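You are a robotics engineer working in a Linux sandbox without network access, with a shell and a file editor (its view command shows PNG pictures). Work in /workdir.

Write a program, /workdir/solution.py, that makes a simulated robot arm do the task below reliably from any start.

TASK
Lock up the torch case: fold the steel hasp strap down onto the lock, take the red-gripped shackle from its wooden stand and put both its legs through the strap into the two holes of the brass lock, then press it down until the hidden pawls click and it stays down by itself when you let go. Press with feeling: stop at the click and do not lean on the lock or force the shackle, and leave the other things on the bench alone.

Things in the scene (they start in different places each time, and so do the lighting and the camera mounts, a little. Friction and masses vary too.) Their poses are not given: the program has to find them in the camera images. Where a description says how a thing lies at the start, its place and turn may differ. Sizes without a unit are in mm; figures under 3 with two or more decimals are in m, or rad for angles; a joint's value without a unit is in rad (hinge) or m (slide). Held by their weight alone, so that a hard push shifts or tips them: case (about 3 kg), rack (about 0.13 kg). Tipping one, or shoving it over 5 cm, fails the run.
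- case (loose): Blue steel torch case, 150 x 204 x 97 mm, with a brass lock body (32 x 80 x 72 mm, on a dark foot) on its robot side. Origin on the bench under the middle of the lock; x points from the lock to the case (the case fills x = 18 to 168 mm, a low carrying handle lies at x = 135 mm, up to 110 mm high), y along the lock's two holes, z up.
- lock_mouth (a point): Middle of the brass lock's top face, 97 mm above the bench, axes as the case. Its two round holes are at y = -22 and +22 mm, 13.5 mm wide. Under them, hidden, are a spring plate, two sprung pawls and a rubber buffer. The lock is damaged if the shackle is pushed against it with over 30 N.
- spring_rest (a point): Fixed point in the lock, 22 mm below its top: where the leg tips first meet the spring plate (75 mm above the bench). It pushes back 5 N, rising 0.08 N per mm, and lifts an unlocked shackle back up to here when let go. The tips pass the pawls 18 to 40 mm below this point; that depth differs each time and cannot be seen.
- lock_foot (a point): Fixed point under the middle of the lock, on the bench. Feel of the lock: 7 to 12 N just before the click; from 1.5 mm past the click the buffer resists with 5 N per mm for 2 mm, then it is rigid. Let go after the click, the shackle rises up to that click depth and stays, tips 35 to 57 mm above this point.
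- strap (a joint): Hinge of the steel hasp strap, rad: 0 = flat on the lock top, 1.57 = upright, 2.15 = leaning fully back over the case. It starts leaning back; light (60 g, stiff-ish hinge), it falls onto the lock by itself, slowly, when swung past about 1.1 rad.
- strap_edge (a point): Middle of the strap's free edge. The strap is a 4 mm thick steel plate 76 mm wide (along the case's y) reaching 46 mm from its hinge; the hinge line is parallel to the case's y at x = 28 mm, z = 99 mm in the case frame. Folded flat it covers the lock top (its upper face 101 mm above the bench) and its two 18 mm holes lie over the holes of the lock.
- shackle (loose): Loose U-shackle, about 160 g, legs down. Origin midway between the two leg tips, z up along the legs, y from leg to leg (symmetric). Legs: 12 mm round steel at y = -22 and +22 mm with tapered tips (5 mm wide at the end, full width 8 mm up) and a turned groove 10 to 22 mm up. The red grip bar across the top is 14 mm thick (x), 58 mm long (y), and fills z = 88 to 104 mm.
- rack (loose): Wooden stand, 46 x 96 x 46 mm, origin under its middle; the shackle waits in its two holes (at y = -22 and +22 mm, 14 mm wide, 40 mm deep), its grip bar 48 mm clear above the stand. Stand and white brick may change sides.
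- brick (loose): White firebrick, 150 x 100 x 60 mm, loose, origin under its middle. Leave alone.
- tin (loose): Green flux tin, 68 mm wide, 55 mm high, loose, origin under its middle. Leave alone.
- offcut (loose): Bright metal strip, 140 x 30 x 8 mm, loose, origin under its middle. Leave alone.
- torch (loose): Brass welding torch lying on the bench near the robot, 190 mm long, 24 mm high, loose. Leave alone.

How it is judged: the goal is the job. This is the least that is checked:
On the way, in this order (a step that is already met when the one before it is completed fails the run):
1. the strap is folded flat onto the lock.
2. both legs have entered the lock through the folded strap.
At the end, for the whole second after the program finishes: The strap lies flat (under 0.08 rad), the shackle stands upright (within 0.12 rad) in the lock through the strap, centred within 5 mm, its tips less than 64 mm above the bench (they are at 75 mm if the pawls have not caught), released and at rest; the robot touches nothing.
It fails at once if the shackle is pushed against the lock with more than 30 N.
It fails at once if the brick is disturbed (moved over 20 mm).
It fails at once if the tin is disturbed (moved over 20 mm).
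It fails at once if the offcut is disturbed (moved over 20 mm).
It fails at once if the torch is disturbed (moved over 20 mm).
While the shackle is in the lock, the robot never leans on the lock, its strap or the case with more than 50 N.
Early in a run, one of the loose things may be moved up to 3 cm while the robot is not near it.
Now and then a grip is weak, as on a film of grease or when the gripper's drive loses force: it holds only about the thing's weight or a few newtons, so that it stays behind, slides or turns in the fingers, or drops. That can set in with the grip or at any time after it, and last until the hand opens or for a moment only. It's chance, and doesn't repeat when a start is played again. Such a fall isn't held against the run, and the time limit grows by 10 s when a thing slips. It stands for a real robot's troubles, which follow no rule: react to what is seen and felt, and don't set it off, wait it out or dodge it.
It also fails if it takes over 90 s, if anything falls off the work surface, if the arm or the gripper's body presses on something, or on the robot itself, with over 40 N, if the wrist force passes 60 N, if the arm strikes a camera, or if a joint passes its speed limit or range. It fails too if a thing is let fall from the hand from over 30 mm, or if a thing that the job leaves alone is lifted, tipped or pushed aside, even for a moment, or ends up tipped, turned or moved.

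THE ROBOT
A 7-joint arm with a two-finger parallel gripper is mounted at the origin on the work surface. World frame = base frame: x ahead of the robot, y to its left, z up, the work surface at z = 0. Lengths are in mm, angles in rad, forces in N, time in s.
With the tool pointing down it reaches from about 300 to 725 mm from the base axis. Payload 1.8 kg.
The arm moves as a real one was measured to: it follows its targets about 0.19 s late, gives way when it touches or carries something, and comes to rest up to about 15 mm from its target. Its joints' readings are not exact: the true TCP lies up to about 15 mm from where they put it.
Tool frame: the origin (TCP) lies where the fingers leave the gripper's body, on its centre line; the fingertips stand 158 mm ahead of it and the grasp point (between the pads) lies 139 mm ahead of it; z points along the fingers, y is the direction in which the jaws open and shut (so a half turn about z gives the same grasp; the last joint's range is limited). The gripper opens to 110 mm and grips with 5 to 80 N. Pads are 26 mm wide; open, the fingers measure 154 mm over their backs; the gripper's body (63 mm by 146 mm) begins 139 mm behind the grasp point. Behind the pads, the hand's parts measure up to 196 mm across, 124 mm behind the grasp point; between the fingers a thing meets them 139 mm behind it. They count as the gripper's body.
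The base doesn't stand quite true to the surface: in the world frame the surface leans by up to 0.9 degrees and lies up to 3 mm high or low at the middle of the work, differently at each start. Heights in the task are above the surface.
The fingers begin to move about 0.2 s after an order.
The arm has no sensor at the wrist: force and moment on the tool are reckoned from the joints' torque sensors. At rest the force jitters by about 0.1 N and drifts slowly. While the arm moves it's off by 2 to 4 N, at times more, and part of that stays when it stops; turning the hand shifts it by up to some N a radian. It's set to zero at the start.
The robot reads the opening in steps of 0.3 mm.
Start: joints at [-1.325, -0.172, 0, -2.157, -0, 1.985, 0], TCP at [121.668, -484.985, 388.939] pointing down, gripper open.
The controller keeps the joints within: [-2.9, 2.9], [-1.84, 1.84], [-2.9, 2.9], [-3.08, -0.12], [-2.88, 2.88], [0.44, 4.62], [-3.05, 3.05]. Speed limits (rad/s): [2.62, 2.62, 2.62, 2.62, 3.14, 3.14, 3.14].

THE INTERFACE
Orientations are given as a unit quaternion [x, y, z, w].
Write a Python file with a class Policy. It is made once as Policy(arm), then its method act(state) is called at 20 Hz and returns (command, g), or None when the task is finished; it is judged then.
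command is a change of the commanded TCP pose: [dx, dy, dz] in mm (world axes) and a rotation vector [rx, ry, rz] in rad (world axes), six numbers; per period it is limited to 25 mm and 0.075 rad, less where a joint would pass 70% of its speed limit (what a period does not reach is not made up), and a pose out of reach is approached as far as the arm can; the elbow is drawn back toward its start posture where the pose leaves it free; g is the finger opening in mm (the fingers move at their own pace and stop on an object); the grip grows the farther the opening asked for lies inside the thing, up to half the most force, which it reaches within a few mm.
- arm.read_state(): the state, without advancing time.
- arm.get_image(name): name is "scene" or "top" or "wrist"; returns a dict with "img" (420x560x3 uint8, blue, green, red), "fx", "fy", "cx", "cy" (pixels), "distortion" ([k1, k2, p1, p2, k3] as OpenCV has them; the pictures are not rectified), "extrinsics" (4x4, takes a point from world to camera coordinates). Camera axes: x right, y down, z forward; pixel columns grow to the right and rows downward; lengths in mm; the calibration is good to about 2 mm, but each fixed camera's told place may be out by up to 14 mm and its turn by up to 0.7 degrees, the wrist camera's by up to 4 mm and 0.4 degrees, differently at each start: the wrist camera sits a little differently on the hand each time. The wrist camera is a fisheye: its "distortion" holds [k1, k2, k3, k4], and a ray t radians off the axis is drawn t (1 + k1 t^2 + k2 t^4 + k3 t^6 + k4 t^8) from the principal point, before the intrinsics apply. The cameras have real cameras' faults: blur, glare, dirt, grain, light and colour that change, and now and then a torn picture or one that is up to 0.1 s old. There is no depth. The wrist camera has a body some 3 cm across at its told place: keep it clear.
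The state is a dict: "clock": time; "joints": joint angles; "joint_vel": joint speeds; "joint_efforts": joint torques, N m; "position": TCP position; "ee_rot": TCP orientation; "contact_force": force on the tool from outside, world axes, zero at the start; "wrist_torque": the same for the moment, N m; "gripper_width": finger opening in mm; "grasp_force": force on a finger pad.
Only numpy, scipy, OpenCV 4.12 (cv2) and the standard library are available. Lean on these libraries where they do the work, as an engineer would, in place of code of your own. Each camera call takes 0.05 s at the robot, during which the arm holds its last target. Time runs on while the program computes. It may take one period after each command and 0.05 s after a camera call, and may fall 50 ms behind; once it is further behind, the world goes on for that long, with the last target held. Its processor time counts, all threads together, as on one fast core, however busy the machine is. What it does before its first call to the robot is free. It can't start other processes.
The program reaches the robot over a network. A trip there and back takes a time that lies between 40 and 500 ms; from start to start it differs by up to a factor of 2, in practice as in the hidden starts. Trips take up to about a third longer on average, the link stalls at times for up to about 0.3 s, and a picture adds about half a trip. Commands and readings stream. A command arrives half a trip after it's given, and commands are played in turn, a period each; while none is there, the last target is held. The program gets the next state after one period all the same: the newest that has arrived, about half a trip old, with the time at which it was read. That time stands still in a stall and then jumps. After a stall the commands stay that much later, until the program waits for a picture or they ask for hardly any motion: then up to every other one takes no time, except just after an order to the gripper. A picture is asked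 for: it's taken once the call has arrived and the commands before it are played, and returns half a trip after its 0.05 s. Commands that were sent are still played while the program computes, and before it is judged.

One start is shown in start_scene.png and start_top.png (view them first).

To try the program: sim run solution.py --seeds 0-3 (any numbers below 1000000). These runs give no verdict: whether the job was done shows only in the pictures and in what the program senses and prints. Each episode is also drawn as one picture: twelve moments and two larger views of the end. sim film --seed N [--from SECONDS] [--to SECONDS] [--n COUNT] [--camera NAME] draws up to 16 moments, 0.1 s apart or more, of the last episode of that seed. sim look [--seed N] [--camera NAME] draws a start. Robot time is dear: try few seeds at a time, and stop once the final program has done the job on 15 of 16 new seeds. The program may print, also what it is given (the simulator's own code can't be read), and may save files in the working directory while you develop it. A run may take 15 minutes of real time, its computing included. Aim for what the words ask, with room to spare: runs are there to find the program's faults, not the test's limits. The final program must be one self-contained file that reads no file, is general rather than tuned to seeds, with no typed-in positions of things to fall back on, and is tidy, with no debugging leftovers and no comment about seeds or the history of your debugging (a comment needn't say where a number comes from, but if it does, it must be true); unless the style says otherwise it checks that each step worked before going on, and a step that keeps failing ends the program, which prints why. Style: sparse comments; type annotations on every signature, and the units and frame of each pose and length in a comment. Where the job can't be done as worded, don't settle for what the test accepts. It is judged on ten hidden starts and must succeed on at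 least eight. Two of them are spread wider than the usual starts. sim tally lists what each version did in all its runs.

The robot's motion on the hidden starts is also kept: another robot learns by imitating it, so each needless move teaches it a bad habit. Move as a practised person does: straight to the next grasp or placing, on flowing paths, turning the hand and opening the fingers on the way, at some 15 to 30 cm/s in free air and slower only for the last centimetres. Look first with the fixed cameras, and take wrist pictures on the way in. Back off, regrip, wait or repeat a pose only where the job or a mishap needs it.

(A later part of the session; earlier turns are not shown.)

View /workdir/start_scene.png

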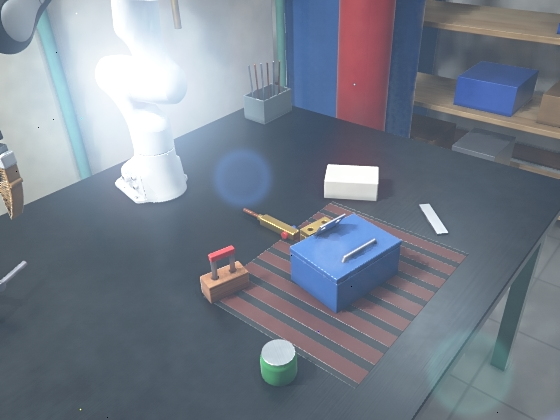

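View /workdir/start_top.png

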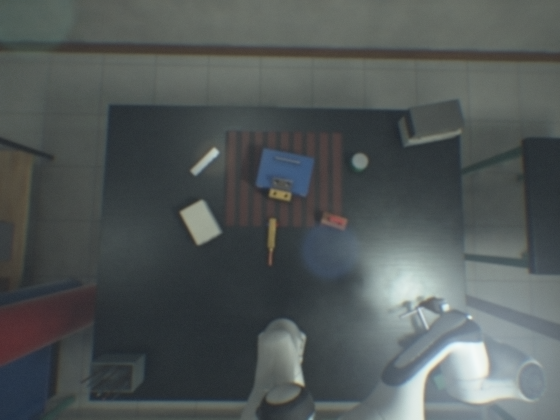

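```bash
cd /workdir && cat -n solution.py | sed -n 1,430p
```

```bash
cd /workdir && cat -n solution.py | sed -n 431,900p; ls dev data | head -80
```

```text
     1	"""Fold the hasp strap, fetch the shackle and press it into the lock until it clicks.
     2	
     3	Lengths are in mm, angles in rad, forces in N, times in s. A pose is a 4x4 matrix that takes
     4	points from a thing's own frame to the world frame, unless its comment names another frame.
     5	"""
     6	from __future__ import annotations
     7	
     8	from collections import deque
     9	from itertools import product
    10	from typing import Any, Callable, Generator, NamedTuple, Sequence
    11	
    12	import cv2
    13	import numpy as np
    14	from numpy.linalg import inv, norm
    15	from scipy.interpolate import BSpline, make_interp_spline
    16	from scipy.ndimage import gaussian_filter1d, maximum_filter
    17	from scipy.optimize import least_squares
    18	from scipy.spatial.transform import Rotation
    19	
    20	cv2.setNumThreads(1)
    21	
    22	Array = np.ndarray
    23	Colour = Callable[[Array], Array]
    24	Command = tuple[Array, float]
    25	Steps = Generator[Command, None, Any]
    26	
    27	PERIOD = 0.05
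    28	# Tool frame, mm along z.
    29	FINGERTIP = 158.0
    30	GRASP_POINT = 139.0
    31	# Case frame, mm.
    32	LID_TOP = 97.0
    33	STRAP_TOP = 101.0
    34	SPRING_TOP = 75.0
    35	LATCHED_BELOW = 68.0  # between the highest click and the spring's top
    36	STRAP_FRONT = -18.0  # x of the folded strap's free edge
    37	# Shackle frame, mm.
    38	LEG_Y = 22.0
    39	SHAFT_END = 27.0  # where the dark shaft of a leg appears to end, above its groove
    40	BAR_MIDDLE = np.array([0.0, 0.0, 96.0])
    41	# The stand in the frame of the shackle that waits in it, mm.
    42	STAND_MIDDLE = np.array([0.0, 0.0, 17.0])
    43	STAND_HALF = np.array([23.0, 48.0, 23.0])
    44	STAND_FLOOR = 6.0
    45	# A fallen shackle's frame lies under the middle of its bar, x toward its tips; this is the shackle's pose in it.
    46	LYING = np.array([[0, 0, -1, 96], [0, 1, 0, 0], [1, 0, 0, 7], [0, 0, 0, 1.0]])
    47	# Finger openings, mm.
    48	PUSHING, OPEN, GRIPPING, EMPTY_BELOW = 40.0, 86.0, 48.0, 52.0
    49	SHACKLE_WEIGHT = 1.6
    50	
    51	
    52	class Failure(Exception):
    53	    """The job cannot go on."""
    54	
    55	
    56	class Slipped(Exception):
    57	    """The fingers have lost the shackle, or never had a hold on it."""
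    58	
    59	
    60	# Geometry
    61	
    62	def pose(position: Sequence[float] = (0, 0, 0), rotvec: Sequence[float] = (0, 0, 0)) -> Array:
    63	    matrix = np.eye(4)
    64	    matrix[:3, :3] = cv2.Rodrigues(np.array(rotvec, float))[0]
    65	    matrix[:3, 3] = position
    66	    return matrix
    67	
    68	
    69	def apply(frame: Array, points: Sequence[Any]) -> Array:
    70	    return np.asarray(points, float) @ frame[:3, :3].T + frame[:3, 3]
    71	
    72	
    73	def yaw_of(frame: Array) -> float:
    74	    return float(np.arctan2(frame[1, 0], frame[0, 0]))
    75	
    76	
    77	def nudged(frame: Array, step: Array) -> Array:
    78	    """The pose after a step [mm, rad] in world axes, turning about its own origin."""
    79	    result = pose(frame[:3, 3] + step[:3], step[3:])
    80	    result[:3, :3] = result[:3, :3] @ frame[:3, :3]
    81	    return result
    82	
    83	
    84	def step_between(start: Array, end: Array) -> Array:
    85	    turn = Rotation.from_matrix(end[:3, :3] @ start[:3, :3].T).as_rotvec()
    86	    return np.r_[end[:3, 3] - start[:3, 3], turn]
    87	
    88	
    89	def leaning_like(frame: Array, other: Array) -> Array:
    90	    """`frame` with its own place and yaw, and the z axis of `other`."""
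    91	    result = other @ pose(rotvec=(0, 0, yaw_of(frame) - yaw_of(other)))
    92	    result[:3, 3] = frame[:3, 3]
    93	    return result
    94	
    95	
    96	def fingertips_at(frame: Array, point: Sequence[float], lean: float = 0.0) -> Array:
    97	    """TCP pose with the fingertips at `point` (mm in `frame`), pointing down and `lean` rad toward +x."""
    98	    return frame @ pose(point, (0, -lean, 0)) @ pose((0, 0, FINGERTIP), (np.pi, 0, 0))
    99	
   100	
   101	def corners(low: Sequence[float], high: Sequence[float]) -> Array:
   102	    return np.array(list(product(*zip(low, high))), float)
   103	
   104	
   105	# Pictures
   106	
   107	class View:
   108	    """One picture with its calibration."""
   109	
   110	    def __init__(self, shot: dict[str, Any], fisheye: bool) -> None:
   111	        self.image = shot["img"].astype(np.float32)
   112	        self.matrix = np.array([[shot["fx"], 0, shot["cx"]], [0, shot["fy"], shot["cy"]], [0, 0, 1.0]])
   113	        self.distortion = np.asarray(shot["distortion"], float)
   114	        self.extrinsics = np.asarray(shot["extrinsics"], float)
   115	        self.lens = cv2.fisheye if fisheye else cv2
   116	        self.clear = np.ones(self.image.shape[:2], np.uint8)
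   117	
   118	    def eye_in(self, frame: Array) -> Array:
   119	        """The camera's place in `frame`, mm."""
   120	        return inv(self.extrinsics @ frame)[:3, 3]
   121	
   122	    def project(self, points: Array) -> Array:
   123	        local = apply(self.extrinsics, points).reshape(-1, 1, 3)
   124	        pixels, _ = self.lens.projectPoints(local, np.zeros(3), np.zeros(3), self.matrix, self.distortion)
   125	        return pixels.reshape(-1, 2)
   126	
   127	    def hide(self, points: Array) -> None:
   128	        """Leave out what lies behind the convex body with these corners (world, mm)."""
   129	        cv2.fillConvexPoly(self.clear, cv2.convexHull(self.project(points).round().astype(np.int32)), 0)
   130	
   131	    def sees(self, pixels: Array) -> Array:
   132	        return cv2.remap(self.clear, pixels[None].astype(np.float32), None, cv2.INTER_NEAREST)[0] > 0
   133	
   134	    def colours(self, pixels: Array) -> Array:
   135	        return cv2.remap(self.image, pixels.astype(np.float32), None, cv2.INTER_LINEAR)
   136	
   137	    def from_above(self, corner: Array, cell: float, size: Sequence[int]) -> tuple[Array, Array]:
   138	        """Picture and validity on a level grid of `cell` mm that starts at `corner` (world, mm)."""
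   139	        grid = np.c_[np.eye(4)[:, :2] * cell, np.r_[corner, 1.0]]
   140	        maps = self.lens.initUndistortRectifyMap(
   141	            self.matrix, self.distortion, inv(self.extrinsics[:3] @ grid), np.eye(3), tuple(size), cv2.CV_32FC1)
   142	        image = cv2.remap(cv2.GaussianBlur(self.image, (0, 0), 0.8), *maps, cv2.INTER_LINEAR)
   143	        return image, cv2.erode(cv2.remap(self.clear, *maps, cv2.INTER_NEAREST), None)
   144	
   145	
   146	def blueness(image: Array) -> Array:
   147	    blue, _, red = np.moveaxis(image, -1, 0)
   148	    return np.clip((blue - red) / (blue + 25) * 2.5, 0, 1)
   149	
   150	
   151	def warmth(image: Array) -> Array:
   152	    blue, green, red = np.moveaxis(image, -1, 0)
   153	    return np.clip((np.minimum(green, red) - blue) / (red + 25) * 4, 0, 1)
   154	
   155	
   156	def redness(image: Array) -> Array:
   157	    blue, green, red = np.moveaxis(image, -1, 0)
   158	    return np.clip((red - green - abs(green - blue)) / (red + 60) * 2.5, 0, 1)
   159	
   160	
   161	def edge_field(image: Array, floor: float) -> Array:
   162	    """Edge direction as a doubled angle, of length near 1 where the slope is well over `floor`."""
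   163	    gx, gy = (np.atleast_3d(cv2.Sobel(image, cv2.CV_32F, *axis, scale=0.125)) for axis in ((1, 0), (0, 1)))
   164	    xx, yy, xy = (gx * gx).mean(2), (gy * gy).mean(2), (gx * gy).mean(2)
   165	    return np.dstack([xx - yy, 2 * xy]) / (xx + yy + floor ** 2)[..., None]
   166	
   167	
   168	# Rough search by templates
   169	
   170	class Face(NamedTuple):
   171	    """A level rectangle of a thing, in the thing's frame (mm), and what marks it in a picture."""
   172	    x_range: tuple[float, float]
   173	    y_range: tuple[float, float]
   174	    height: float
   175	    colour: Colour
   176	    colour_weight: float
   177	    edge_weight: float
   178	
   179	    def radius(self, cell: float) -> int:
   180	        return int((norm(np.abs([self.x_range, self.y_range]).max(1)) + 16) / cell)
   181	
   182	    def template(self, yaw: float, cell: float) -> Array:
   183	        radius = self.radius(cell)
   184	        u, v = np.meshgrid(*[np.arange(-radius, radius + 1) * cell] * 2)
   185	        x, y = u * np.cos(yaw) + v * np.sin(yaw), v * np.cos(yaw) - u * np.sin(yaw)
   186	        depth = np.min([x - self.x_range[0], self.x_range[1] - x, y - self.y_range[0], self.y_range[1] - y], 0)
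   187	        inside = np.clip(depth / cell / 2 + 0.5, 0, 1).astype(np.float32)
   188	        around = (depth < -cell) & (depth > -14)
   189	        edges = edge_field(inside, 0.2)
   190	        contrast = inside / inside.sum() - around / around.sum()
   191	        return np.dstack([edges * self.edge_weight / norm(edges, axis=2).sum(),
   192	                          contrast * self.colour_weight]).astype(np.float32)
   193	
   194	
   195	CASE_FACES = (Face((18, 168), (-102, 102), LID_TOP, blueness, 0.6, 1.0),
   196	              Face((-16, 16), (-40, 40), LID_TOP, warmth, 0.2, 0.3))
   197	STAND_FACES = (Face((-8, 8), (-29, 29), 98, redness, 1.0, 0.2),
   198	               Face((-23, 23), (-48, 48), 40, warmth, 0.25, 0.4))
   199	FALLEN_FACES = (Face((-8, 8), (-29, 29), 14, redness, 1.0, 0.2),
   200	                *(Face((10, 90), (y - 6, y + 6), 7, redness, -0.05, 0.25) for y in (-LEG_Y, LEG_Y)))
   201	
   202	
   203	def search(views: Sequence[View], faces: Sequence[Face], middle: Array, reach: Sequence[float],
   204	           yaws: Array, cell: float) -> tuple[Array, float]:
   205	    """Best level pose within `reach` (x, y; mm) of `middle` (world, mm), and its score.
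   206	
   207	    The first view places the thing; the others vote, with slack for their calibration.
   208	    """
   209	    half = (np.array(reach) / cell).astype(int)
   210	    scores = np.zeros((len(views), len(yaws), *(2 * half[::-1] + 1)), np.float32)
   211	    for face in faces:
   212	        span = half + face.radius(cell)
   213	        templates = [face.template(yaw, cell) for yaw in yaws]
   214	        for view, score in zip(views, scores):
   215	            image, valid = view.from_above(middle + np.r_[-span * cell, face.height], cell, 2 * span + 1)
   216	            marks = np.dstack([edge_field(image, 4.0), face.colour(image)]) * valid[..., None]
   217	            score += [cv2.matchTemplate(marks, template, cv2.TM_CCORR) for template in templates]
   218	    slack = 2 * int(30 / cell) + 1
   219	    total = scores[0] + sum(maximum_filter(score, (3, slack, slack)) for score in scores[1:])
   220	    turn, row, column = np.unravel_index(total.argmax(), total.shape)
   221	    position = middle + np.r_[(np.array([column, row]) - half) * cell, 0]
   222	    return pose(position, (0, 0, yaws[turn])), float(total.max()) / len(views)
   223	
   224	
   225	# Fine fit of outlines
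   226	
   227	class Outline(NamedTuple):
   228	    """Short chords along edges, (n, 2, 3) mm in a thing's frame, and the colour that shows them, if any."""
   229	    chords: Array
   230	    colour: Colour | None = None
   231	
   232	
   233	def chords_along(points: Array) -> Array:
   234	    return np.stack([points[:-1], points[1:]], 1)
   235	
   236	
   237	def line(start: Sequence[float], end: Sequence[float], spacing: float) -> Array:
   238	    return chords_along(np.linspace(start, end, max(3, round(norm(np.subtract(end, start)) / spacing) + 1)))
   239	
   240	
   241	def arc(centre: Sequence[float], radius: float, angles: Array) -> Array:
   242	    return chords_along(np.asarray(centre) + radius * np.c_[np.cos(angles), np.sin(angles), 0 * angles])
   243	
   244	
   245	def box_edges(middle: Array, half: Array, eye: Array, spacing: float) -> Array:
   246	    """The outline of a box as seen from `eye`; all in the box's frame, mm."""
   247	    bounds = np.array([middle - half, middle + half])
   248	    facing = np.array([eye < bounds[0], eye > bounds[1]])
   249	    edges = []
   250	    for axis, i, j in product(range(3), (0, 1), (0, 1)):
   251	        a, b = (axis + 1) % 3, (axis + 2) % 3
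   252	        if facing[i, a] != facing[j, b]:
   253	            ends = bounds.copy()
   254	            ends[:, a], ends[:, b] = bounds[i, a], bounds[j, b]
   255	            edges.append(line(*ends, spacing))
   256	    return np.concatenate(edges)
   257	
   258	
   259	def bar_edges(eye: Array) -> Array:
   260	    """The outline of the bar's top as seen from `eye` (shackle frame, mm); its sides are too dim to show red."""
   261	    return box_edges(np.array([0, 0, 102.0]), np.array([7, 28.5, 2.0]), eye, 3)
   262	
   263	
   264	def leg_edges(eye: Array) -> Array:
   265	    """The sides of the legs as seen from `eye` (shackle frame, mm)."""
   266	    edges = []
   267	    for y, side in product((-LEG_Y, LEG_Y), (-6, 6)):
   268	        bearing = np.arctan2(eye[1] - y, eye[0])
   269	        across = (-side * np.sin(bearing), y + side * np.cos(bearing))
   270	        edges.append(line((*across, 24), (*across, 72), 6))
   271	    return np.concatenate(edges)
   272	
   273	
   274	def finger_edges(opening: float) -> Array:
   275	    """The inner outline of the fingers (tool frame, mm)."""
   276	    y = opening / 2
   277	    edges = np.r_[line((7, y, FINGERTIP), (-11, y, FINGERTIP), 2), line((-13, y, FINGERTIP - 4), (-13, y, 80), 4)]
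   278	    return np.r_[edges, edges * (1, -1, 1)]
   279	
   280	
   281	def hand_hulls(opening: float) -> list[Array]:
   282	    """Corners of the two fingers and of the gripper's body (tool frame, mm)."""
   283	    tip, root = corners((-15, -1, FINGERTIP), (13, 7, FINGERTIP + 2)), corners((-17, -1, 30), (17, 50, 60))
   284	    finger = np.r_[tip, root] + (0, opening / 2, 0)
   285	    body = np.concatenate([corners((-150, y, 0), (30, y, 4)) for y in range(-100, 101, 25)])
   286	    return [finger, finger * (1, -1, 1), body]
   287	
   288	
   289	LID_RIM_HEIGHT = LID_TOP - 3  # where the lid's outline appears to lie
   290	LID_RIM = [(18, 44), (18, 102), (168, 102), (168, -102), (18, -102), (18, -44)]
   291	LID = Outline(np.concatenate([line((*a, LID_RIM_HEIGHT), (*b, LID_RIM_HEIGHT), 6)
   292	                              for a, b in zip(LID_RIM, LID_RIM[1:])]))
   293	STRAP_HOLES = Outline(np.concatenate([arc((0, y, STRAP_TOP), 8.5, np.linspace(0, 2 * np.pi, 17))
   294	                                      for y in (-LEG_Y, LEG_Y)]))
   295	
   296	
   297	def find_edges(view: View, chords: Array, reach: float, colour: Colour | None) -> tuple[Array, Array, Array]:
   298	    """For chords (world, mm): the picture's edge within `reach` px, its normal, and a weight (NaN if hidden)."""
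   299	    ends = view.project(chords).reshape(-1, 2, 2)
   300	    middle, along = ends.mean(1), ends[:, 1] - ends[:, 0]
   301	    normal = along[:, ::-1] * (1, -1) / (norm(along, axis=1, keepdims=True) + 1e-9)
   302	    offsets = np.arange(-reach - 2, reach + 2.01, 0.25)
   303	    spots = middle[:, None] + offsets[:, None] * normal[:, None]
   304	    profile = np.mean([view.colours(spots + share * along[:, None]) for share in (-0.4, 0, 0.4)], 0)
   305	    if colour:
   306	        profile = 200 * colour(profile)[..., None]
   307	    else:  # Squared to undo the gamma, or the brighter side of a blurred edge would seem to grow.
   308	        profile = profile ** 2 / (2 * profile.mean((1, 2), keepdims=True) + 2)
   309	    slope = 4 * norm(gaussian_filter1d(profile, 3, axis=1, order=1), axis=2)
   310	    peaks = slope * (slope == maximum_filter(slope, (1, 3))) * (abs(offsets) <= reach)
   311	    best = (peaks * np.exp(-0.85 * (offsets / reach) ** 2)).argmax(1)
   312	    strength = peaks[np.arange(len(best)), best]
   313	    weight = np.where(view.sees(middle), strength ** 2 / (strength ** 2 + 8 ** 2), np.nan)
   314	    return middle + offsets[best, None] * normal, normal, weight
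   315	
   316	
   317	def refine(view: View, outlines: Sequence[Outline], start: Array, pivot: Array, spread: Sequence[float],
   318	           reaches: Sequence[float] = (6, 3.5, 2.5)) -> tuple[Array, float]:
   319	    """Pose near `start` that lays the outlines on the picture's edges, and the share of them that fits.
   320	
   321	    `spread` is how far the pose may be off: [mm, rad] in the thing's own axes, about its point `pivot`.
   322	    """
   323	    points = np.concatenate([outline.chords.mean(1) for outline in outlines])
   324	
   325	    def placed(x: Array) -> Array:
   326	        step = x * spread
   327	        return start @ pose(pivot + step[:3], step[3:]) @ pose(-pivot)
   328	
   329	    def misses(x: Array) -> Array:
   330	        return ((view.project(apply(placed(x), points)) - edges) * normals).sum(1)
   331	
   332	    def residuals(x: Array) -> Array:
   333	        miss = misses(x) * 4 / reach
   334	        return np.r_[0.6 * np.sign(miss) * np.sqrt(np.log1p(miss ** 2) * np.nan_to_num(weights)), x]
   335	
   336	    x = np.zeros(6)
   337	    for reach in reaches:
   338	        found = [find_edges(view, apply(placed(x), outline.chords), reach, outline.colour) for outline in outlines]
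   339	        edges, normals, weights = map(np.concatenate, zip(*found))
   340	        x = least_squares(residuals, x, max_nfev=8, ftol=1e-3).x
   341	    fitting = (abs(misses(x)) < 1.0) & (weights > 0.3)
   342	    return placed(x), float(fitting.sum() / max(np.isfinite(weights).sum(), len(weights) / 3))
   343	
   344	
   345	# The things
   346	
   347	def find_case(view: View, guess: Array, reach: float, folded: bool) -> Array | None:
   348	    """Pose of the case within `reach` mm of `guess`."""
   349	    rough, score = search([view], CASE_FACES, guess[:3, 3], (reach, reach),
   350	                      yaw_of(guess) + np.linspace(-0.15, 0.15, 7), 4)
   351	    case, fit = refine(view, [LID, STRAP_HOLES] if folded else [LID], leaning_like(rough, guess),
   352	                       np.array([60, 0, LID_TOP]), (10, 10, 10, 0.008, 0.01, 0.1), (7, 4, 2.5))
   353	    print('  case', case[:3, 3], Rotation.from_matrix(case[:3, :3]).as_euler('xyz'), round(score, 2), round(fit, 2))  # DBG
   354	    return case if fit > 0.5 else None
   355	
   356	
   357	def brass_shows(view: View, case: Array) -> bool | None:
   358	    """Whether the lock's top is bare; None if it is out of sight."""
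   359	    case, score = search([view], CASE_FACES, case[:3, 3], (48, 48), yaw_of(case) + np.array([-0.05, 0, 0.05]), 3)
   360	    spots = view.project(apply(case, list(product(range(-8, 9, 4), range(-8, 9, 4), [LID_TOP]))))
   361	    print('  brass', round(score, 2), view.sees(spots).mean(), end=' ')  # DBG
   362	    if score < 0.5 or view.sees(spots).mean() < 0.7:
   363	        return None
   364	    grey = np.median(view.image[view.clear > 0], axis=0) + 1
   365	    top = np.median(view.colours(spots[None, view.sees(spots)])[0], axis=0)
   366	    print(top, grey, warmth(top), warmth(top / grey * grey.mean()))  # DBG
   367	    return bool(min(warmth(top), warmth(top / grey * grey.mean())) > 0.4)
   368	
   369	
   370	def find_in_stand(view: View, guess: Array) -> Array | None:
   371	    """Pose of the shackle if it waits in its stand near `guess`."""
   372	    rough, score = search([view], STAND_FACES, guess[:3, 3], (84, 84), yaw_of(guess) + np.linspace(-0.6, 0.6, 15), 3)
   373	    rough = leaning_like(rough, guess)
   374	    eye = view.eye_in(rough)
   375	    bar = Outline(bar_edges(eye), redness)
   376	    stand = Outline(box_edges(STAND_MIDDLE, STAND_HALF, eye, 5))
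   377	    shackle, fit = refine(view, [bar, stand], rough, BAR_MIDDLE, (10, 10, 1.5, 0.002, 0.002, 0.1), (5, 3, 2.5))
   378	    _, contrast = bar_rise(view, shackle, np.arange(-8.0, 9))
   379	    print('  stand', shackle[:3, 3], round(yaw_of(shackle), 3), round(score, 2), round(fit, 2), round(contrast, 2))  # DBG
   380	    return shackle if fit > 0.3 and contrast > 0.1 else None
   381	
   382	
   383	def bar_rise(view: View, shackle: Array, rises: Array) -> tuple[float, float]:
   384	    """The shift along the legs (mm) at which the bar shows reddest against its surroundings, and how clearly."""
   385	    spots = np.array(list(product(rises + 101, (-13, -4, 0, 4, 13), range(-20, 21, 4))))[:, [1, 2, 0]]
   386	    red = redness(view.colours(view.project(apply(shackle, spots))[None])).reshape(len(rises), 5, -1).mean(2)
   387	    contrast = gaussian_filter1d(red @ (-1 / 2, 1 / 3, 1 / 3, 1 / 3, -1 / 2), 2)
   388	    return float(rises[contrast.argmax()]), float(contrast.max())
   389	
   390	
   391	def find_in_lock(view: View, case: Array, clicked: bool) -> tuple[Array, bool] | None:
   392	    """If the shackle stands in the lock: its pose, and whether it stays down.
   393	
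   394	    Up on the spring it can lean and so look lower than it is; then the felt click and the bar's size decide.
   395	    """
   396	    height, contrast = bar_rise(view, case, np.arange(20.0, 110))
   397	    guess = case @ pose((0, 0, height))
   398	    bar = [Outline(bar_edges(view.eye_in(guess)), redness)]
   399	    upright, fit = refine(view, bar, guess, BAR_MIDDLE, (0.5, 1.5, 4, 0.001, 0.001, 0.02), (4, 2.5))
   400	    height = apply(inv(case), upright[:3, 3])[2]
   401	    eye, neck = view.eye_in(guess), np.array([0, 0, 15.0])
   402	    lean = (SPRING_TOP - height) * eye[0] / (eye[2] - BAR_MIDDLE[2]) / (BAR_MIDDLE - neck)[2]
   403	    guess = case @ pose(neck + (0, 0, SPRING_TOP), (0, lean, 0)) @ pose(-neck)
   404	    leaning, leaning_fit = refine(view, bar, guess, neck, (0.1, 1.5, 0.1, 0.01, 0.02, 0.02), (4, 2.5))
   405	    print('  in lock', round(contrast, 2), apply(inv(case), upright[:3, 3]), round(fit, 2), 'lean', round(lean, 3), round(leaning_fit, 2))  # DBG
   406	    if contrast < 0.15 or max(fit, leaning_fit) < 0.3 or not 27 < height < 100:
   407	        return None
   408	    if height < LATCHED_BELOW and (clicked or fit > leaning_fit + 0.1):
   409	        return upright, True
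   410	    return leaning, False
   411	
   412	
   413	def leg_swing(view: View, shackle: Array, spread: float) -> float:
   414	    """How far the legs are turned about the bar (rad), seen from where their dark shafts end at the grooves."""
   415	    swings = np.linspace(-3, 3, 61) * spread
   416	    rim = np.linspace(-0.8, 0.8, 7)
   417	    spots = np.array([(6 * np.cos(a) + out, y + 6 * np.sin(a), SHAFT_END) for out in (-1.8, 1.8)
   418	                      for y in (-LEG_Y, LEG_Y) for a in rim]) - BAR_MIDDLE
   419	    spots = np.array([apply(shackle @ pose(BAR_MIDDLE, (0, swing, 0)), spots) for swing in swings])
   420	    inside, outside = view.colours(view.project(spots).reshape(len(swings), -1, 2)).mean(2).reshape(-1, 2, 14).mean(2).T
   421	    best = (np.clip(outside - inside, 1, None) * np.exp(-0.5 * (swings / spread) ** 2)).argmax()
   422	    print('  swing', round(swings[best], 3), round((outside - inside)[best], 1), round(swings[(outside - inside).argmax()], 3))  # DBG
   423	    return float(swings[best])
   424	
   425	
   426	def find_in_hand(view: View, guess: Array, spread: float) -> Array:
   427	    """Pose of the gripped shackle, which may have slid from `guess` or turned by about `spread` rad."""
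   428	    rise, contrast = bar_rise(view, guess, np.arange(-30.0, 12))
   429	    slid = rise < -10
   430	    start = guess @ pose((0, 0, rise if slid else 0))
```

```text
   431	    across, along = (5, 12) if slid else (1.5, 3)
   432	    eye = view.eye_in(start)
   433	    bar = bar_edges(eye)
   434	    bar = bar[abs(bar[..., 1]).max(1) < 24]  # The pads take on the red of its ends.
   435	    shackle, fit = refine(view, [Outline(bar, redness), Outline(leg_edges(eye))], start, BAR_MIDDLE,
   436	                          (across, 0.7, along, 0.002, 0.001, 0.01), (4, 3, 2))
   437	    print('  in hand', rise, round(contrast, 2), step_between(np.eye(4), inv(guess) @ shackle), round(fit, 2))  # DBG
   438	    return shackle @ pose(BAR_MIDDLE, (0, leg_swing(view, shackle, spread), 0)) @ pose(-BAR_MIDDLE)
   439	
   440	
   441	def find_fallen(view: View, case: Array, middle: Array, reach: float, yaws: Array) -> Array | None:
   442	    """Frame (see LYING) of the shackle if it lies on the bench or the case within `reach` mm of `middle`."""
   443	    found = []
   444	    for level in (0, LID_TOP):
   445	        place, score = search([view], FALLEN_FACES, np.r_[middle[:2], case[2, 3] + level], (reach, reach), yaws, 3.5)
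   446	        x, y, _ = apply(inv(case), place[:3, 3])
   447	        print('  fallen', level, place[:3, 3], round(yaw_of(place), 2), round(score, 2))  # DBG
   448	        if (level > 0) == (STRAP_FRONT < x < 168 and abs(y) < (102 if x > 18 else 40)) and score > 0.35:
   449	            found.append((score, place))
   450	    if not found:
   451	        return None
   452	    legs = [line((12, y, 6), (72, y, 6), 5) for y in (-LEG_Y - 6, -LEG_Y + 6, LEG_Y - 6, LEG_Y + 6)]
   453	    place = max(found, key=lambda entry: entry[0])[1]
   454	    bar = box_edges(np.array([0, 0, 12.0]), np.array([8, 28.5, 2.0]), view.eye_in(place), 3)
   455	    place, fit = refine(view, [Outline(bar, redness), Outline(np.concatenate(legs))], place, np.zeros(3),
   456	                        (8, 8, 3, 0.002, 0.002, 0.15), (5, 3, 2.5))
   457	    print('  fallen fit', place[:3, 3], round(yaw_of(place), 2), round(fit, 2))  # DBG
   458	    return place
   459	
   460	
   461	# Motion
   462	
   463	# The arm: modified DH rows (a, d in m; alpha), stiffness (N m/rad, N/m) and joint friction (N m).
   464	LINKS = ((0, 0.333, 0), (0, 0, -np.pi / 2), (0, 0.316, np.pi / 2), (0.0825, 0, np.pi / 2),
   465	         (-0.0825, 0.384, -np.pi / 2), (0, 0, np.pi / 2), (0.088, 0, np.pi / 2))
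   466	JOINT_STIFFNESS = np.diag([40.0, 30, 50, 25, 35, 25, 10])
   467	TOOL_STIFFNESS = np.diag([400.0, 400, 400, 15, 15, 15])
   468	JOINT_FRICTION = np.array([0.5, 0.85, 0.3, 0.8, 0.8, 0.5, 0.32])
   469	SAG = 1.3  # N of the hand's weight that the arm does not carry by itself
   470	ELBOW_RETURN = 0.026  # share of the third joint's angle that the controller takes back each period
   471	ACCELERATION = 500.0  # mm/s^2
   472	TO_MM = np.array([1000.0, 1000, 1000, 1, 1, 1])
   473	LEVER = np.array([1.0, 1, 1, 250, 250, 250])  # mm that a mm or a rad counts for
   474	
   475	
   476	def jacobian(joints: Array, point: Array) -> Array:
   477	    """Jacobian (m, rad; world axes) of a point on the hand (world, mm)."""
   478	    frame, columns = np.eye(4), []
   479	    for (a, d, alpha), angle in zip(LINKS, joints):
   480	        frame = frame @ pose((a, 0, 0), (alpha, 0, 0)) @ pose((0, 0, d), (0, 0, angle))
   481	        columns.append(np.r_[np.cross(frame[:3, 2], point / 1000 - frame[:3, 3]), frame[:3, 2]])
   482	    return np.array(columns).T
   483	
   484	
   485	def plan_path(start: Array, route: Sequence[tuple[Array, float]], turn_span: tuple[float, float] = (0.0, 0.8),
   486	              end_speed: float = 0.0) -> list[Array]:
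   487	    """Poses, one per period, on a curve that rounds the corners of `route` and ends at its last pose.
   488	
   489	    `route` pairs poses with speed limits (mm/s); the turn is made within the share `turn_span` of the way.
   490	    """
   491	    controls = np.array([np.r_[corner[:3, 3], speed] for corner, speed in [(start, route[0][1]), *route]])
   492	    degree = min(2, len(route))
   493	    knots = np.r_[[0] * degree, np.linspace(0, 1, len(controls) - degree + 1), [1] * degree]
   494	    curve = BSpline(knots, controls, degree)(np.linspace(0, 1, 160))
   495	    points, speed = curve[:, :3], curve[:, 3]
   496	    moves = np.diff(points, axis=0)
   497	    lengths = norm(moves, axis=1) + 1e-6
   498	    bend = norm(np.diff(moves / lengths[:, None], axis=0), axis=1) / lengths[1:]
   499	    share = np.clip((np.r_[0, np.cumsum(lengths)] / lengths.sum() - turn_span[0]) / np.ptp(turn_span), 0, 1)
   500	    share = share ** 2 * (3 - 2 * share)
   501	    turn = step_between(start, route[-1][0])[3:]
   502	    lengths = np.maximum(lengths, np.diff(share) * norm(turn) * LEVER[3])
   503	    speed[1:-1] = np.minimum(speed[1:-1], np.sqrt(ACCELERATION / (bend + 1e-9)))
   504	    speed[0], speed[-1] = 0.0, end_speed
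   505	    run = 2 * ACCELERATION * np.r_[0, np.cumsum(lengths)]
   506	    speed = np.sqrt(np.min(speed ** 2 + abs(run[:, None] - run), axis=1))
   507	    times = np.r_[0, np.cumsum(2 * lengths / (speed[1:] + speed[:-1]))]
   508	    ticks = np.linspace(0, times[-1], int(times[-1] / PERIOD) + 2)[1:]
   509	    samples = make_interp_spline(times, np.c_[points - points[0], np.outer(share, turn)], k=1)(ticks)
   510	    return [nudged(start, sample) for sample in samples]
   511	
   512	
   513	class Hand:
   514	    """Steers the TCP onto goal poses in spite of the arm's give and joint friction, and takes wrist pictures."""
   515	
   516	    def __init__(self, arm: Any) -> None:
   517	        self.arm = arm
   518	        self.state = arm.read_state()
   519	        self.goal = self.aim = self.commanded = self.tcp
   520	        self.recent = deque([self.goal] * 16, maxlen=16)
   521	        self.trim = np.zeros(6)  # mm and rad, world axes
   522	        self.sliding = np.zeros(7)  # the way each joint last turned, -1 to 1
   523	        self.opening = float(self.state["gripper_width"])
   524	        self.load = 0.0  # downward force that the hand is to exert
   525	        self.told_mount = self.mount = np.eye(4)  # tool frame to wrist camera frame
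   526	
   527	    @property
   528	    def tcp(self) -> Array:
   529	        return pose(self.state["position"], Rotation.from_quat(self.state["ee_rot"]).as_rotvec())
   530	
   531	    @property
   532	    def upward_force(self) -> float:
   533	        return float(self.state["contact_force"][2])
   534	
   535	    def calibrate(self) -> None:
   536	        """Correct the wrist camera's sideways offset by where it sees the fingers. The arm must be at rest."""
   537	        view = View(self.arm.get_image("wrist"), fisheye=True)
   538	        tcp, grasp_point = self.tcp, np.array([0, 0, GRASP_POINT])
   539	        seen, fit = refine(view, [Outline(finger_edges(self.opening))], tcp, grasp_point,
   540	                           (4, 4, 3, 0.002, 0.002, 0.002), (7, 4, 2.5))
   541	        offset = apply(inv(tcp) @ seen, grasp_point)[1] if fit > 0.5 else 0.0
   542	        print('  fingers', apply(inv(tcp) @ seen, grasp_point), round(fit, 2))  # DBG
   543	        self.told_mount = view.extrinsics @ tcp
   544	        self.mount = self.told_mount @ pose((0, offset, 0))
   545	
   546	    def look(self) -> tuple[View, Array]:
   547	        """A wrist picture, and the TCP pose at which it was taken."""
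   548	        shot = self.arm.get_image("wrist")
   549	        self.state = self.arm.read_state()
   550	        self.recent.extend([self.goal] * 8)
   551	        tcp = inv(shot["extrinsics"]) @ self.told_mount
   552	        return View({**shot, "extrinsics": self.mount @ inv(tcp)}, fisheye=True), tcp
   553	
   554	    def mask(self, view: View) -> View:
   555	        """The wrist picture with the hand left out."""
   556	        for hull in hand_hulls(self.state["gripper_width"]):
   557	            view.hide(apply(inv(view.extrinsics) @ self.mount, hull))
   558	        return view
   559	
   560	    def step(self, goal: Array, free: bool = True) -> Command:
   561	        """The command for one period; `free` says that nothing is holding the hand back."""
   562	        self.goal = goal
   563	        self.recent.append(goal)
   564	        tcp = self.tcp
   565	        if free:
   566	            # Readings lag: compare with the nearest earlier goal, and only while moving little sideways.
   567	            error = min((step_between(tcp, past) * LEVER for past in list(self.recent)[:-4]), key=norm)
   568	            error = np.clip(error - np.clip(error, -0.3, 0.3), -5, 5)
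   569	            unrest = norm(np.delete(step_between(self.recent[0], goal) * LEVER, 2))
   570	            self.trim += 1.7 * PERIOD * error / LEVER / (1 + (unrest / 2.5) ** 2)
   571	        aim = nudged(goal, self.trim)
   572	        jac = jacobian(self.state["joints"], tcp[:3, 3])
   573	        inverse = np.linalg.pinv(jac)
   574	        joint_step = inverse @ (step_between(self.aim, aim) / TO_MM)
   575	        joint_step -= ELBOW_RETURN * self.state["joints"][2] * (np.eye(7) - inverse @ jac)[2]
   576	        self.sliding = np.clip(self.sliding + np.clip(joint_step / 0.0006, -0.6, 0.6), -1, 1)
   577	        self.aim = aim
   578	        force = np.array([0, 0, SAG - self.load])
   579	        wrench = np.r_[force, np.cross(tcp[:3, 2] * GRASP_POINT / 1000, force)]
   580	        stiffness = JOINT_STIFFNESS + jac.T @ TOOL_STIFFNESS @ jac
   581	        give = jac @ np.linalg.solve(stiffness, JOINT_FRICTION * self.sliding + jac.T @ wrench) * TO_MM
   582	        command = step_between(self.commanded, nudged(aim, give))
   583	        command /= max(1.0, norm(command[:3]) / 22, norm(command[3:]) / 0.07)
   584	        self.commanded = nudged(self.commanded, command)
   585	        return command, self.opening
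   586	
   587	    def follow(self, path: Sequence[Array], free: bool = True) -> Steps:
   588	        for goal in path:
   589	            self.check_grip()
   590	            yield self.step(goal, free)
   591	
   592	    def move(self, route: Sequence[tuple[Array, float]], turn_span: tuple[float, float] = (0.0, 0.8)) -> Steps:
   593	        """Follow a route (see plan_path) and give the arm time to catch up."""
   594	        path = plan_path(self.goal, route, turn_span)
   595	        yield from self.follow(path + path[-1:] * 4)
   596	
   597	    def check_grip(self) -> None:
   598	        if self.opening == GRIPPING and self.state["gripper_width"] < EMPTY_BELOW:
   599	            raise Slipped
   600	
   601	
   602	# The job
   603	
   604	class Policy:
   605	    def __init__(self, arm: Any) -> None:
   606	        self.arm = arm
   607	        self.hand = Hand(arm)
   608	        self.case = np.eye(4)
   609	        self.stand = np.eye(4)  # pose of the shackle while it waits in its stand
   610	        self.held = np.eye(4)  # shackle frame to tool frame
   611	        self.released = np.eye(4)  # TCP pose at which the shackle last left the hand
   612	        self.tare = 0.0  # upward force reading while the held shackle descends freely
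   613	        self.steps = self.run()
   614	
   615	    def act(self, state: dict[str, Any]) -> Command | None:
   616	        self.hand.state = state
   617	        return next(self.steps, None)
   618	
   619	    def run(self) -> Steps:
   620	        try:
   621	            self.survey()
   622	            view = yield from self.fold_strap()
   623	            yield from self.lock_up(view)
   624	            print("The case is locked.")
   625	        except Failure as reason:
   626	            print(f"Stopped: {reason}.")
   627	
   628	    def fixed_views(self) -> list[View]:
   629	        return [View(self.arm.get_image(name), fisheye=False) for name in ("top", "scene")]
   630	
   631	    def survey(self) -> None:
   632	        """Search the arm's reach for the case and the stand with the fixed cameras."""
   633	        self.hand.calibrate()
   634	        for _ in range(3):
   635	            views = self.fixed_views()
   636	            self.case, case_score = search(views, CASE_FACES, np.array([550.0, 0, 0]), (200, 320),
   637	                                           np.linspace(-0.9, 0.9, 19), 6)
   638	            self.stand, stand_score = search(views, STAND_FACES, np.array([480.0, 0, STAND_FLOOR]), (260, 480),
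   639	                                             np.linspace(-1.5, 1.5, 20), 5)
   640	            print('  survey', self.case[:3, 3], round(yaw_of(self.case), 2), round(case_score, 2), self.stand[:3, 3], round(yaw_of(self.stand), 2), round(stand_score, 2))  # DBG
   641	            if case_score > 0.5 and stand_score > 0.4:
   642	                return
   643	        raise Failure("the fixed cameras do not show both the case and the shackle")
   644	
   645	    def sight_case(self, reach: float, folded: bool) -> View:
   646	        """Update the case's pose from a wrist picture."""
   647	        for _ in range(3):
   648	            view = self.hand.mask(self.hand.look()[0])
   649	            case = find_case(view, self.case, reach, folded)
   650	            if case is not None:
   651	                self.case = case
   652	                return view
   653	        raise Failure("the wrist camera does not show the case")
   654	
   655	    def above_stand(self) -> Array:
   656	        return fingertips_at(self.stand, (0, 0, 160))
   657	
   658	    def fold_strap(self) -> Steps:
   659	        """Draw the strap over with the fingertips and go on to the stand; returns a picture from there."""
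   660	        hand = self.hand
   661	        lean = float(np.clip((norm(self.case[:2, 3]) - 590) / 300, 0, 0.3))  # keeps a far case within reach
   662	        for attempt in range(3):
   663	            hand.opening = PUSHING
   664	            yield from hand.move([(fingertips_at(self.case, (25, 0, 195), lean), 280)])
   665	            view = self.sight_case(75, folded=False)
   666	            self.stand[2, 3] = self.case[2, 3] + STAND_FLOOR
   667	            self.stand = leaning_like(self.stand, self.case)
   668	            if attempt and brass_shows(view, self.case) is False:
   669	                hand.opening = OPEN
   670	                yield from hand.move([(self.above_stand(), 250)])
   671	                return hand.mask(hand.look()[0])
   672	            sweep = (((100, 0, 190), 180), ((108, 0, 124), 100), ((45, 0, 123), 130),
   673	                     ((-30, 0, 123), 150), ((-30, 0, 190), 250))
   674	            route = [(fingertips_at(self.case, point, lean), speed) for point, speed in sweep]
   675	            path = plan_path(hand.goal, [*route, (self.above_stand(), 220)], (0.55, 0.97))
   676	            yield from hand.follow(path[:-16])
   677	            hand.opening = OPEN
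   678	            yield from hand.follow(path[-16:] + path[-1:] * 3)
   679	            view = hand.mask(hand.look()[0])
   680	            bare = brass_shows(view, self.case)
   681	            if bare is None:
   682	                bare = brass_shows(View(self.arm.get_image("top"), fisheye=False), self.case)
   683	            if bare is False:
   684	                return view
   685	            print("The strap does not show as folded.")
   686	        raise Failure("the strap does not fold down")
   687	
   688	    def lock_up(self, view: View) -> Steps:
   689	        """Take the shackle from wherever it is and press it home; `view` shows the stand."""
   690	        shackle = find_in_stand(view, self.stand)
   691	        if shackle is None:
   692	            shackle = yield from self.look_in_stand()
   693	        if shackle is None:
   694	            raise Failure("the shackle is not in its stand")
   695	        self.stand = shackle
   696	        take, firmer = self.take_from_stand(), 0.0
   697	        for _ in range(5):
   698	            try:
   699	                yield from take
   700	                clicked = yield from self.press(firmer)
   701	            except Slipped:
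   702	                print("The grip on the shackle did not hold.")
   703	                clicked = False
   704	            found = yield from self.let_go(clicked)
   705	            if found is None and clicked:
   706	                raise Failure("the click was felt, but the camera does not confirm it")
   707	            if found is None:
   708	                take = self.retrieve()
   709	                continue
   710	            shackle, latched = found
   711	            if latched:
   712	                return
   713	            print("The shackle has not latched.")
   714	            take, firmer = self.take_in_lock(shackle), 4.0 if clicked else firmer
   715	        raise Failure("the shackle does not stay down in the lock")
   716	
   717	    def rise_and_go(self, target: Array, speed: float) -> Steps:
   718	        """Move to a TCP pose, rising first if the fingertips are down among the things."""
   719	        short = 170 - apply(inv(self.case) @ self.hand.goal, (0, 0, FINGERTIP))[2]
   720	        rise = [(pose((0, 0, short + 30)) @ self.hand.goal, speed)] if short > 30 else []
   721	        yield from self.hand.move([*rise, (target, speed)], (0.4 if rise else 0.0, 1.0))
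   722	
   723	    def look_in_stand(self) -> Steps:
   724	        yield from self.rise_and_go(self.above_stand(), 200)
   725	        return find_in_stand(self.hand.mask(self.hand.look()[0]), self.stand)
   726	
   727	    def take_from_stand(self) -> Steps:
   728	        yield from self.grasp_upright(self.stand)
   729	        yield from self.insert([(self.stand @ pose((0, 0, rise)) @ inv(self.held), speed)
   730	                                for rise, speed in ((50, 110), (150, 240))], 0.03)
   731	
   732	    def take_in_lock(self, shackle: Array) -> Steps:
   733	        yield from self.grasp_upright(shackle)
   734	        yield from self.hand.follow(plan_path(self.hand.goal, [(self.tips_at((0, 0, SPRING_TOP + 1)), 25)]), free=False)
   735	
   736	    def grasp_upright(self, shackle: Array) -> Steps:
   737	        route = [(fingertips_at(shackle, (0, 0, 135)), 150), (fingertips_at(shackle, (0, 0, 83)), 70)]
   738	        yield from self.hand.move(route, (0, 0.6))
   739	        yield from self.grip(shackle)
   740	
   741	    def grip(self, shackle: Array) -> Steps:
   742	        """Close the fingers on the ends of the bar."""
   743	        hand = self.hand
   744	        hand.opening = GRIPPING
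   745	        on_bar = 0
   746	        for _ in range(30):
   747	            yield from hand.follow([hand.goal])
   748	            on_bar += hand.state["gripper_width"] < 62
   749	            if on_bar and (hand.state["grasp_force"] > 15 or on_bar > 8):
   750	                break
   751	        if not on_bar or hand.state["grasp_force"] <= 15:
   752	            raise Slipped
   753	        # The pads centre and square the bar; its place along them and its pitch stay as they were.
   754	        held = inv(hand.tcp) @ shackle
   755	        print('  grasp', apply(held, BAR_MIDDLE), hand.state["gripper_width"], hand.state["grasp_force"])  # DBG
   756	        self.hold_at(apply(held, BAR_MIDDLE) * (1, 0, 1), -held[:3, 2])
   757	        hand.load = -SHACKLE_WEIGHT
   758	
   759	    def hold_at(self, bar: Array, legs: Array) -> None:
   760	        """Note the middle of the held bar (mm) and the way the legs point, both in the tool frame."""
   761	        self.held = pose(bar, (0, np.arctan2(legs[0], legs[2]), 0)) @ pose(BAR_MIDDLE, (np.pi, 0, 0))
   762	
   763	    def tips_at(self, point: Sequence[float]) -> Array:
   764	        """TCP pose that holds the shackle upright with its tips at `point` (case frame, mm)."""
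   765	        return self.case @ pose(point) @ inv(self.held)
   766	
   767	    def tips(self) -> Array:
   768	        """Where the held shackle's tips are (case frame, mm)."""
   769	        return (inv(self.case) @ self.hand.tcp @ self.held)[:3, 3]
   770	
   771	    def insert(self, route: list[tuple[Array, float]], spread: float) -> Steps:
   772	        """Carry the shackle along `route` and on to the lock, and feed its tips into the holes.
   773	
   774	        `spread` is how far the shackle may be turned in the hand from what is noted, rad.
   775	        """
   776	        hand = self.hand
   777	        # From here one leg shows against the plain middle of the strap.
   778	        lookout = (15, np.copysign(LEG_Y, self.tips()[1]), 142)
   779	        for shift in (0, 0, 4, -4):
   780	            yield from hand.move([*route, (self.tips_at(lookout), 140)], (0.3, 0.95))
   781	            self.sight_shackle_and_lock(spread)
   782	            route = [(self.tips_at((shift, 0, 134)), 80), (self.tips_at((shift, 0, 120)), 22)]
   783	            yield from hand.follow(plan_path(hand.goal, route, (0, 0.7), end_speed=22))
   784	            if (yield from self.enter()):
   785	                return
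   786	            print("The tips missed the holes.")
   787	            hand.goal = self.tips_at((shift, 0, self.tips()[2]))
   788	            route, spread = [(self.tips_at((shift, 0, 135)), 80)], 0.05
   789	        raise Failure("the legs do not go into the lock")
   790	
   791	    def sight_shackle_and_lock(self, spread: float) -> None:
   792	        for _ in range(3):
   793	            view, tcp = self.hand.look()
   794	            self.hand.check_grip()
   795	            held = inv(tcp) @ find_in_hand(view, tcp @ self.held, spread)
   796	            self.hand.mask(view).hide(apply(tcp @ held, corners((-8, -30, 88), (8, 30, 104))))
   797	            for y in (-LEG_Y, LEG_Y):
   798	                view.hide(apply(tcp @ held, corners((-8, y - 8, 0), (8, y + 8, 90))))
   799	            case = find_case(view, self.case, 48, folded=True)
   800	            if case is not None:
   801	                self.case, self.held = case, held
   802	                return
   803	        raise Failure("the wrist camera does not show the lock")
   804	
   805	    def lower(self, speed: float, free: bool) -> Steps:
   806	        """One period's descent along the lock's axis at `speed` mm/s."""
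   807	        goal = nudged(self.hand.goal, np.r_[-speed * PERIOD * self.case[:3, 2], 0, 0, 0])
   808	        yield from self.hand.follow([goal], free)
   809	
   810	    def enter(self) -> Steps:
   811	        """Lower the tips into the holes; returns False if they land beside them."""
   812	        unloaded = deque([self.hand.upward_force], maxlen=8)
   813	        for _ in range(80):
   814	            height = self.tips()[2]
   815	            if height > STRAP_TOP + 6:
   816	                unloaded.append(self.hand.upward_force)
   817	            self.tare = float(np.median(unloaded))
   818	            if height < SPRING_TOP + 13:
   819	                print('  entered', self.tips(), self.hand.state['clock'])  # DBG
   820	                return True
   821	            if self.hand.upward_force - self.tare > 5.5:
   822	                break
   823	            yield from self.lower(22, free=height > STRAP_TOP + 3)
   824	        print('  miss', self.tips(), self.hand.state['clock'])  # DBG
   825	        return False
   826	
   827	    def press(self, firmer: float) -> Steps:
   828	        """Push against the spring; returns True once the pawls are passed and the buffer behind them is felt.
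   829	
   830	        `firmer` (N) raises the forces at which to stop.
   831	        """
   832	        hand = self.hand
   833	        felt = deque(maxlen=20)  # tip height (case frame, mm) and force
   834	        for _ in range(160):
   835	            height, force = self.tips()[2], hand.upward_force - self.tare
   836	            stiff = any(then - height < 0.9 and force - before > 1.8 for then, before in felt)
   837	            stopped = force > (7.5 if stiff else 15) + firmer
   838	            felt.append((height, force))
   839	            if stopped and height < LATCHED_BELOW:
   840	                print('  pressed', self.tips(), round(force, 1), self.hand.state['clock'])  # DBG
   841	                return bool(height > 22)
   842	            if stopped:
   843	                if not (yield from self.work_free()):
   844	                    break
   845	                felt.clear()
   846	            sliding_in_hand = height < 55 and max(before for _, before in felt) < 3.5
   847	            if sliding_in_hand or apply(inv(self.case) @ hand.tcp, (0, 0, FINGERTIP))[2] < STRAP_TOP + 4:
   848	                break
   849	            depth = SPRING_TOP - (inv(self.case) @ hand.goal @ self.held)[2, 3]
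   850	            hand.load = max(hand.load, min(0.7 * (depth + 4), 6.5) - SHACKLE_WEIGHT)
   851	            yield from self.lower(22 if depth < 10 else 13, free=False)
   852	        print('  not pressed', self.tips(), round(force, 1), self.hand.state['clock'])  # DBG
   853	        return False
   854	
   855	    def work_free(self) -> Steps:
   856	        """The grooves in the legs can catch on the holes' rims: circle under light pressure until they drop in."""
   857	        hand = self.hand
   858	        print("The legs have caught on the rim.")
   859	        caught_at = self.tips()[2]
   860	        middle = self.tips_at((0, 0, caught_at))
   861	        hand.load = 8 - SHACKLE_WEIGHT
   862	        for time in np.arange(0, 6, PERIOD):
   863	            force = hand.upward_force - self.tare
   864	            if self.tips()[2] < caught_at - 2:
   865	                print('  free', time, self.tips(), force)  # DBG
   866	                yield from hand.follow(plan_path(hand.goal, [(middle, 15)]), free=False)
   867	                return True
   868	            middle = pose(self.case[:3, 2] * 2 * PERIOD * (force - 8)) @ middle
   869	            radius, angle = min(20 * time, 10 + time), np.pi * (1 + 0.8 * max(time - 0.8, 0))
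   870	            offset = self.case[:3, :2] @ (radius * np.array([np.cos(angle), np.sin(angle)]))
   871	            yield from hand.follow([pose(offset) @ middle], free=False)
   872	        return False
   873	
   874	    def let_go(self, clicked: bool) -> Steps:
   875	        """Ease off and open the hand; over the lock, rise and return what find_in_lock sees."""
   876	        hand = self.hand
   877	        self.released = hand.tcp
   878	        hand.opening, hand.load = OPEN, 0.0
   879	        if norm(self.tips()[:2]) > 12:
   880	            return None
   881	        rest = nudged(hand.goal, np.r_[self.case[:3, 2] * step_between(hand.goal, hand.tcp)[2], 0, 0, 0])
   882	        yield from hand.follow([rest] * 7, free=False)
   883	        clear = max(215.0, apply(inv(self.case) @ rest, (0, 0, FINGERTIP))[2] + 20)
   884	        yield from hand.move([(fingertips_at(self.case, (0, 0, clear - 15)), 180),
   885	                              (fingertips_at(self.case, (25, 0, clear)), 150)])
   886	        for _ in range(2):
   887	            view = self.sight_case(24, folded=True)
   888	            found = find_in_lock(view, self.case, clicked)
   889	            if found is not None:
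   890	                return found
   891	        return None
   892	
   893	    def retrieve(self) -> Steps:
   894	        """Find the shackle after it has left the hand, and bring it into the lock."""
   895	        hand = self.hand
   896	        below = apply(self.released, (0, 0, FINGERTIP))
   897	        if norm(below[:2] - self.stand[:2, 3]) < 25:
   898	            shackle = yield from self.look_in_stand()
   899	            if shackle is not None:
   900	                self.stand = shackle
data:
old
p1.pkl
p2.pkl
run_1799217219429499117.pkl
run_1799217641945965890.pkl
run_1799217642179636206.pkl
run_1799218179682215601.pkl
run_1799218179682233570.pkl
run_1799218179683922432.pkl
run_1799218179685360583.pkl
run_1799218557821891409.pkl
run_1799218747808577809.pkl
run_1799218967049876369.pkl
run_1799219136022913414.pkl
run_1799219136153149929.pkl
run_1799219136416287580.pkl
run_1799219136512411155.pkl
run_1799219206825550652.pkl
run_1799219206852428236.pkl
run_1799219216834836342.pkl
run_1799219278440286853.pkl
run_1799219485238352804.pkl
run_1799219716168307179.pkl
run_1799220056931271357.pkl
run_1799220135888945695.pkl
run_1799220136110211999.pkl
run_1799220324019886893.pkl
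start_1799216366080305980.pkl
surv

dev:
common.py
drop.py
ev.py
go.sh
h1.py
h2.py
h3.py
ident.py
ident2.py
ident3.py
ident4.py
logger.py
motion.py
offline.py
probe0.py
probe1.py
probe2.py
run.py
show.py
surv.py
t1.py
t2.py
t3.py
t4.py
t5.py
t6.py
task.py
vision.py
```

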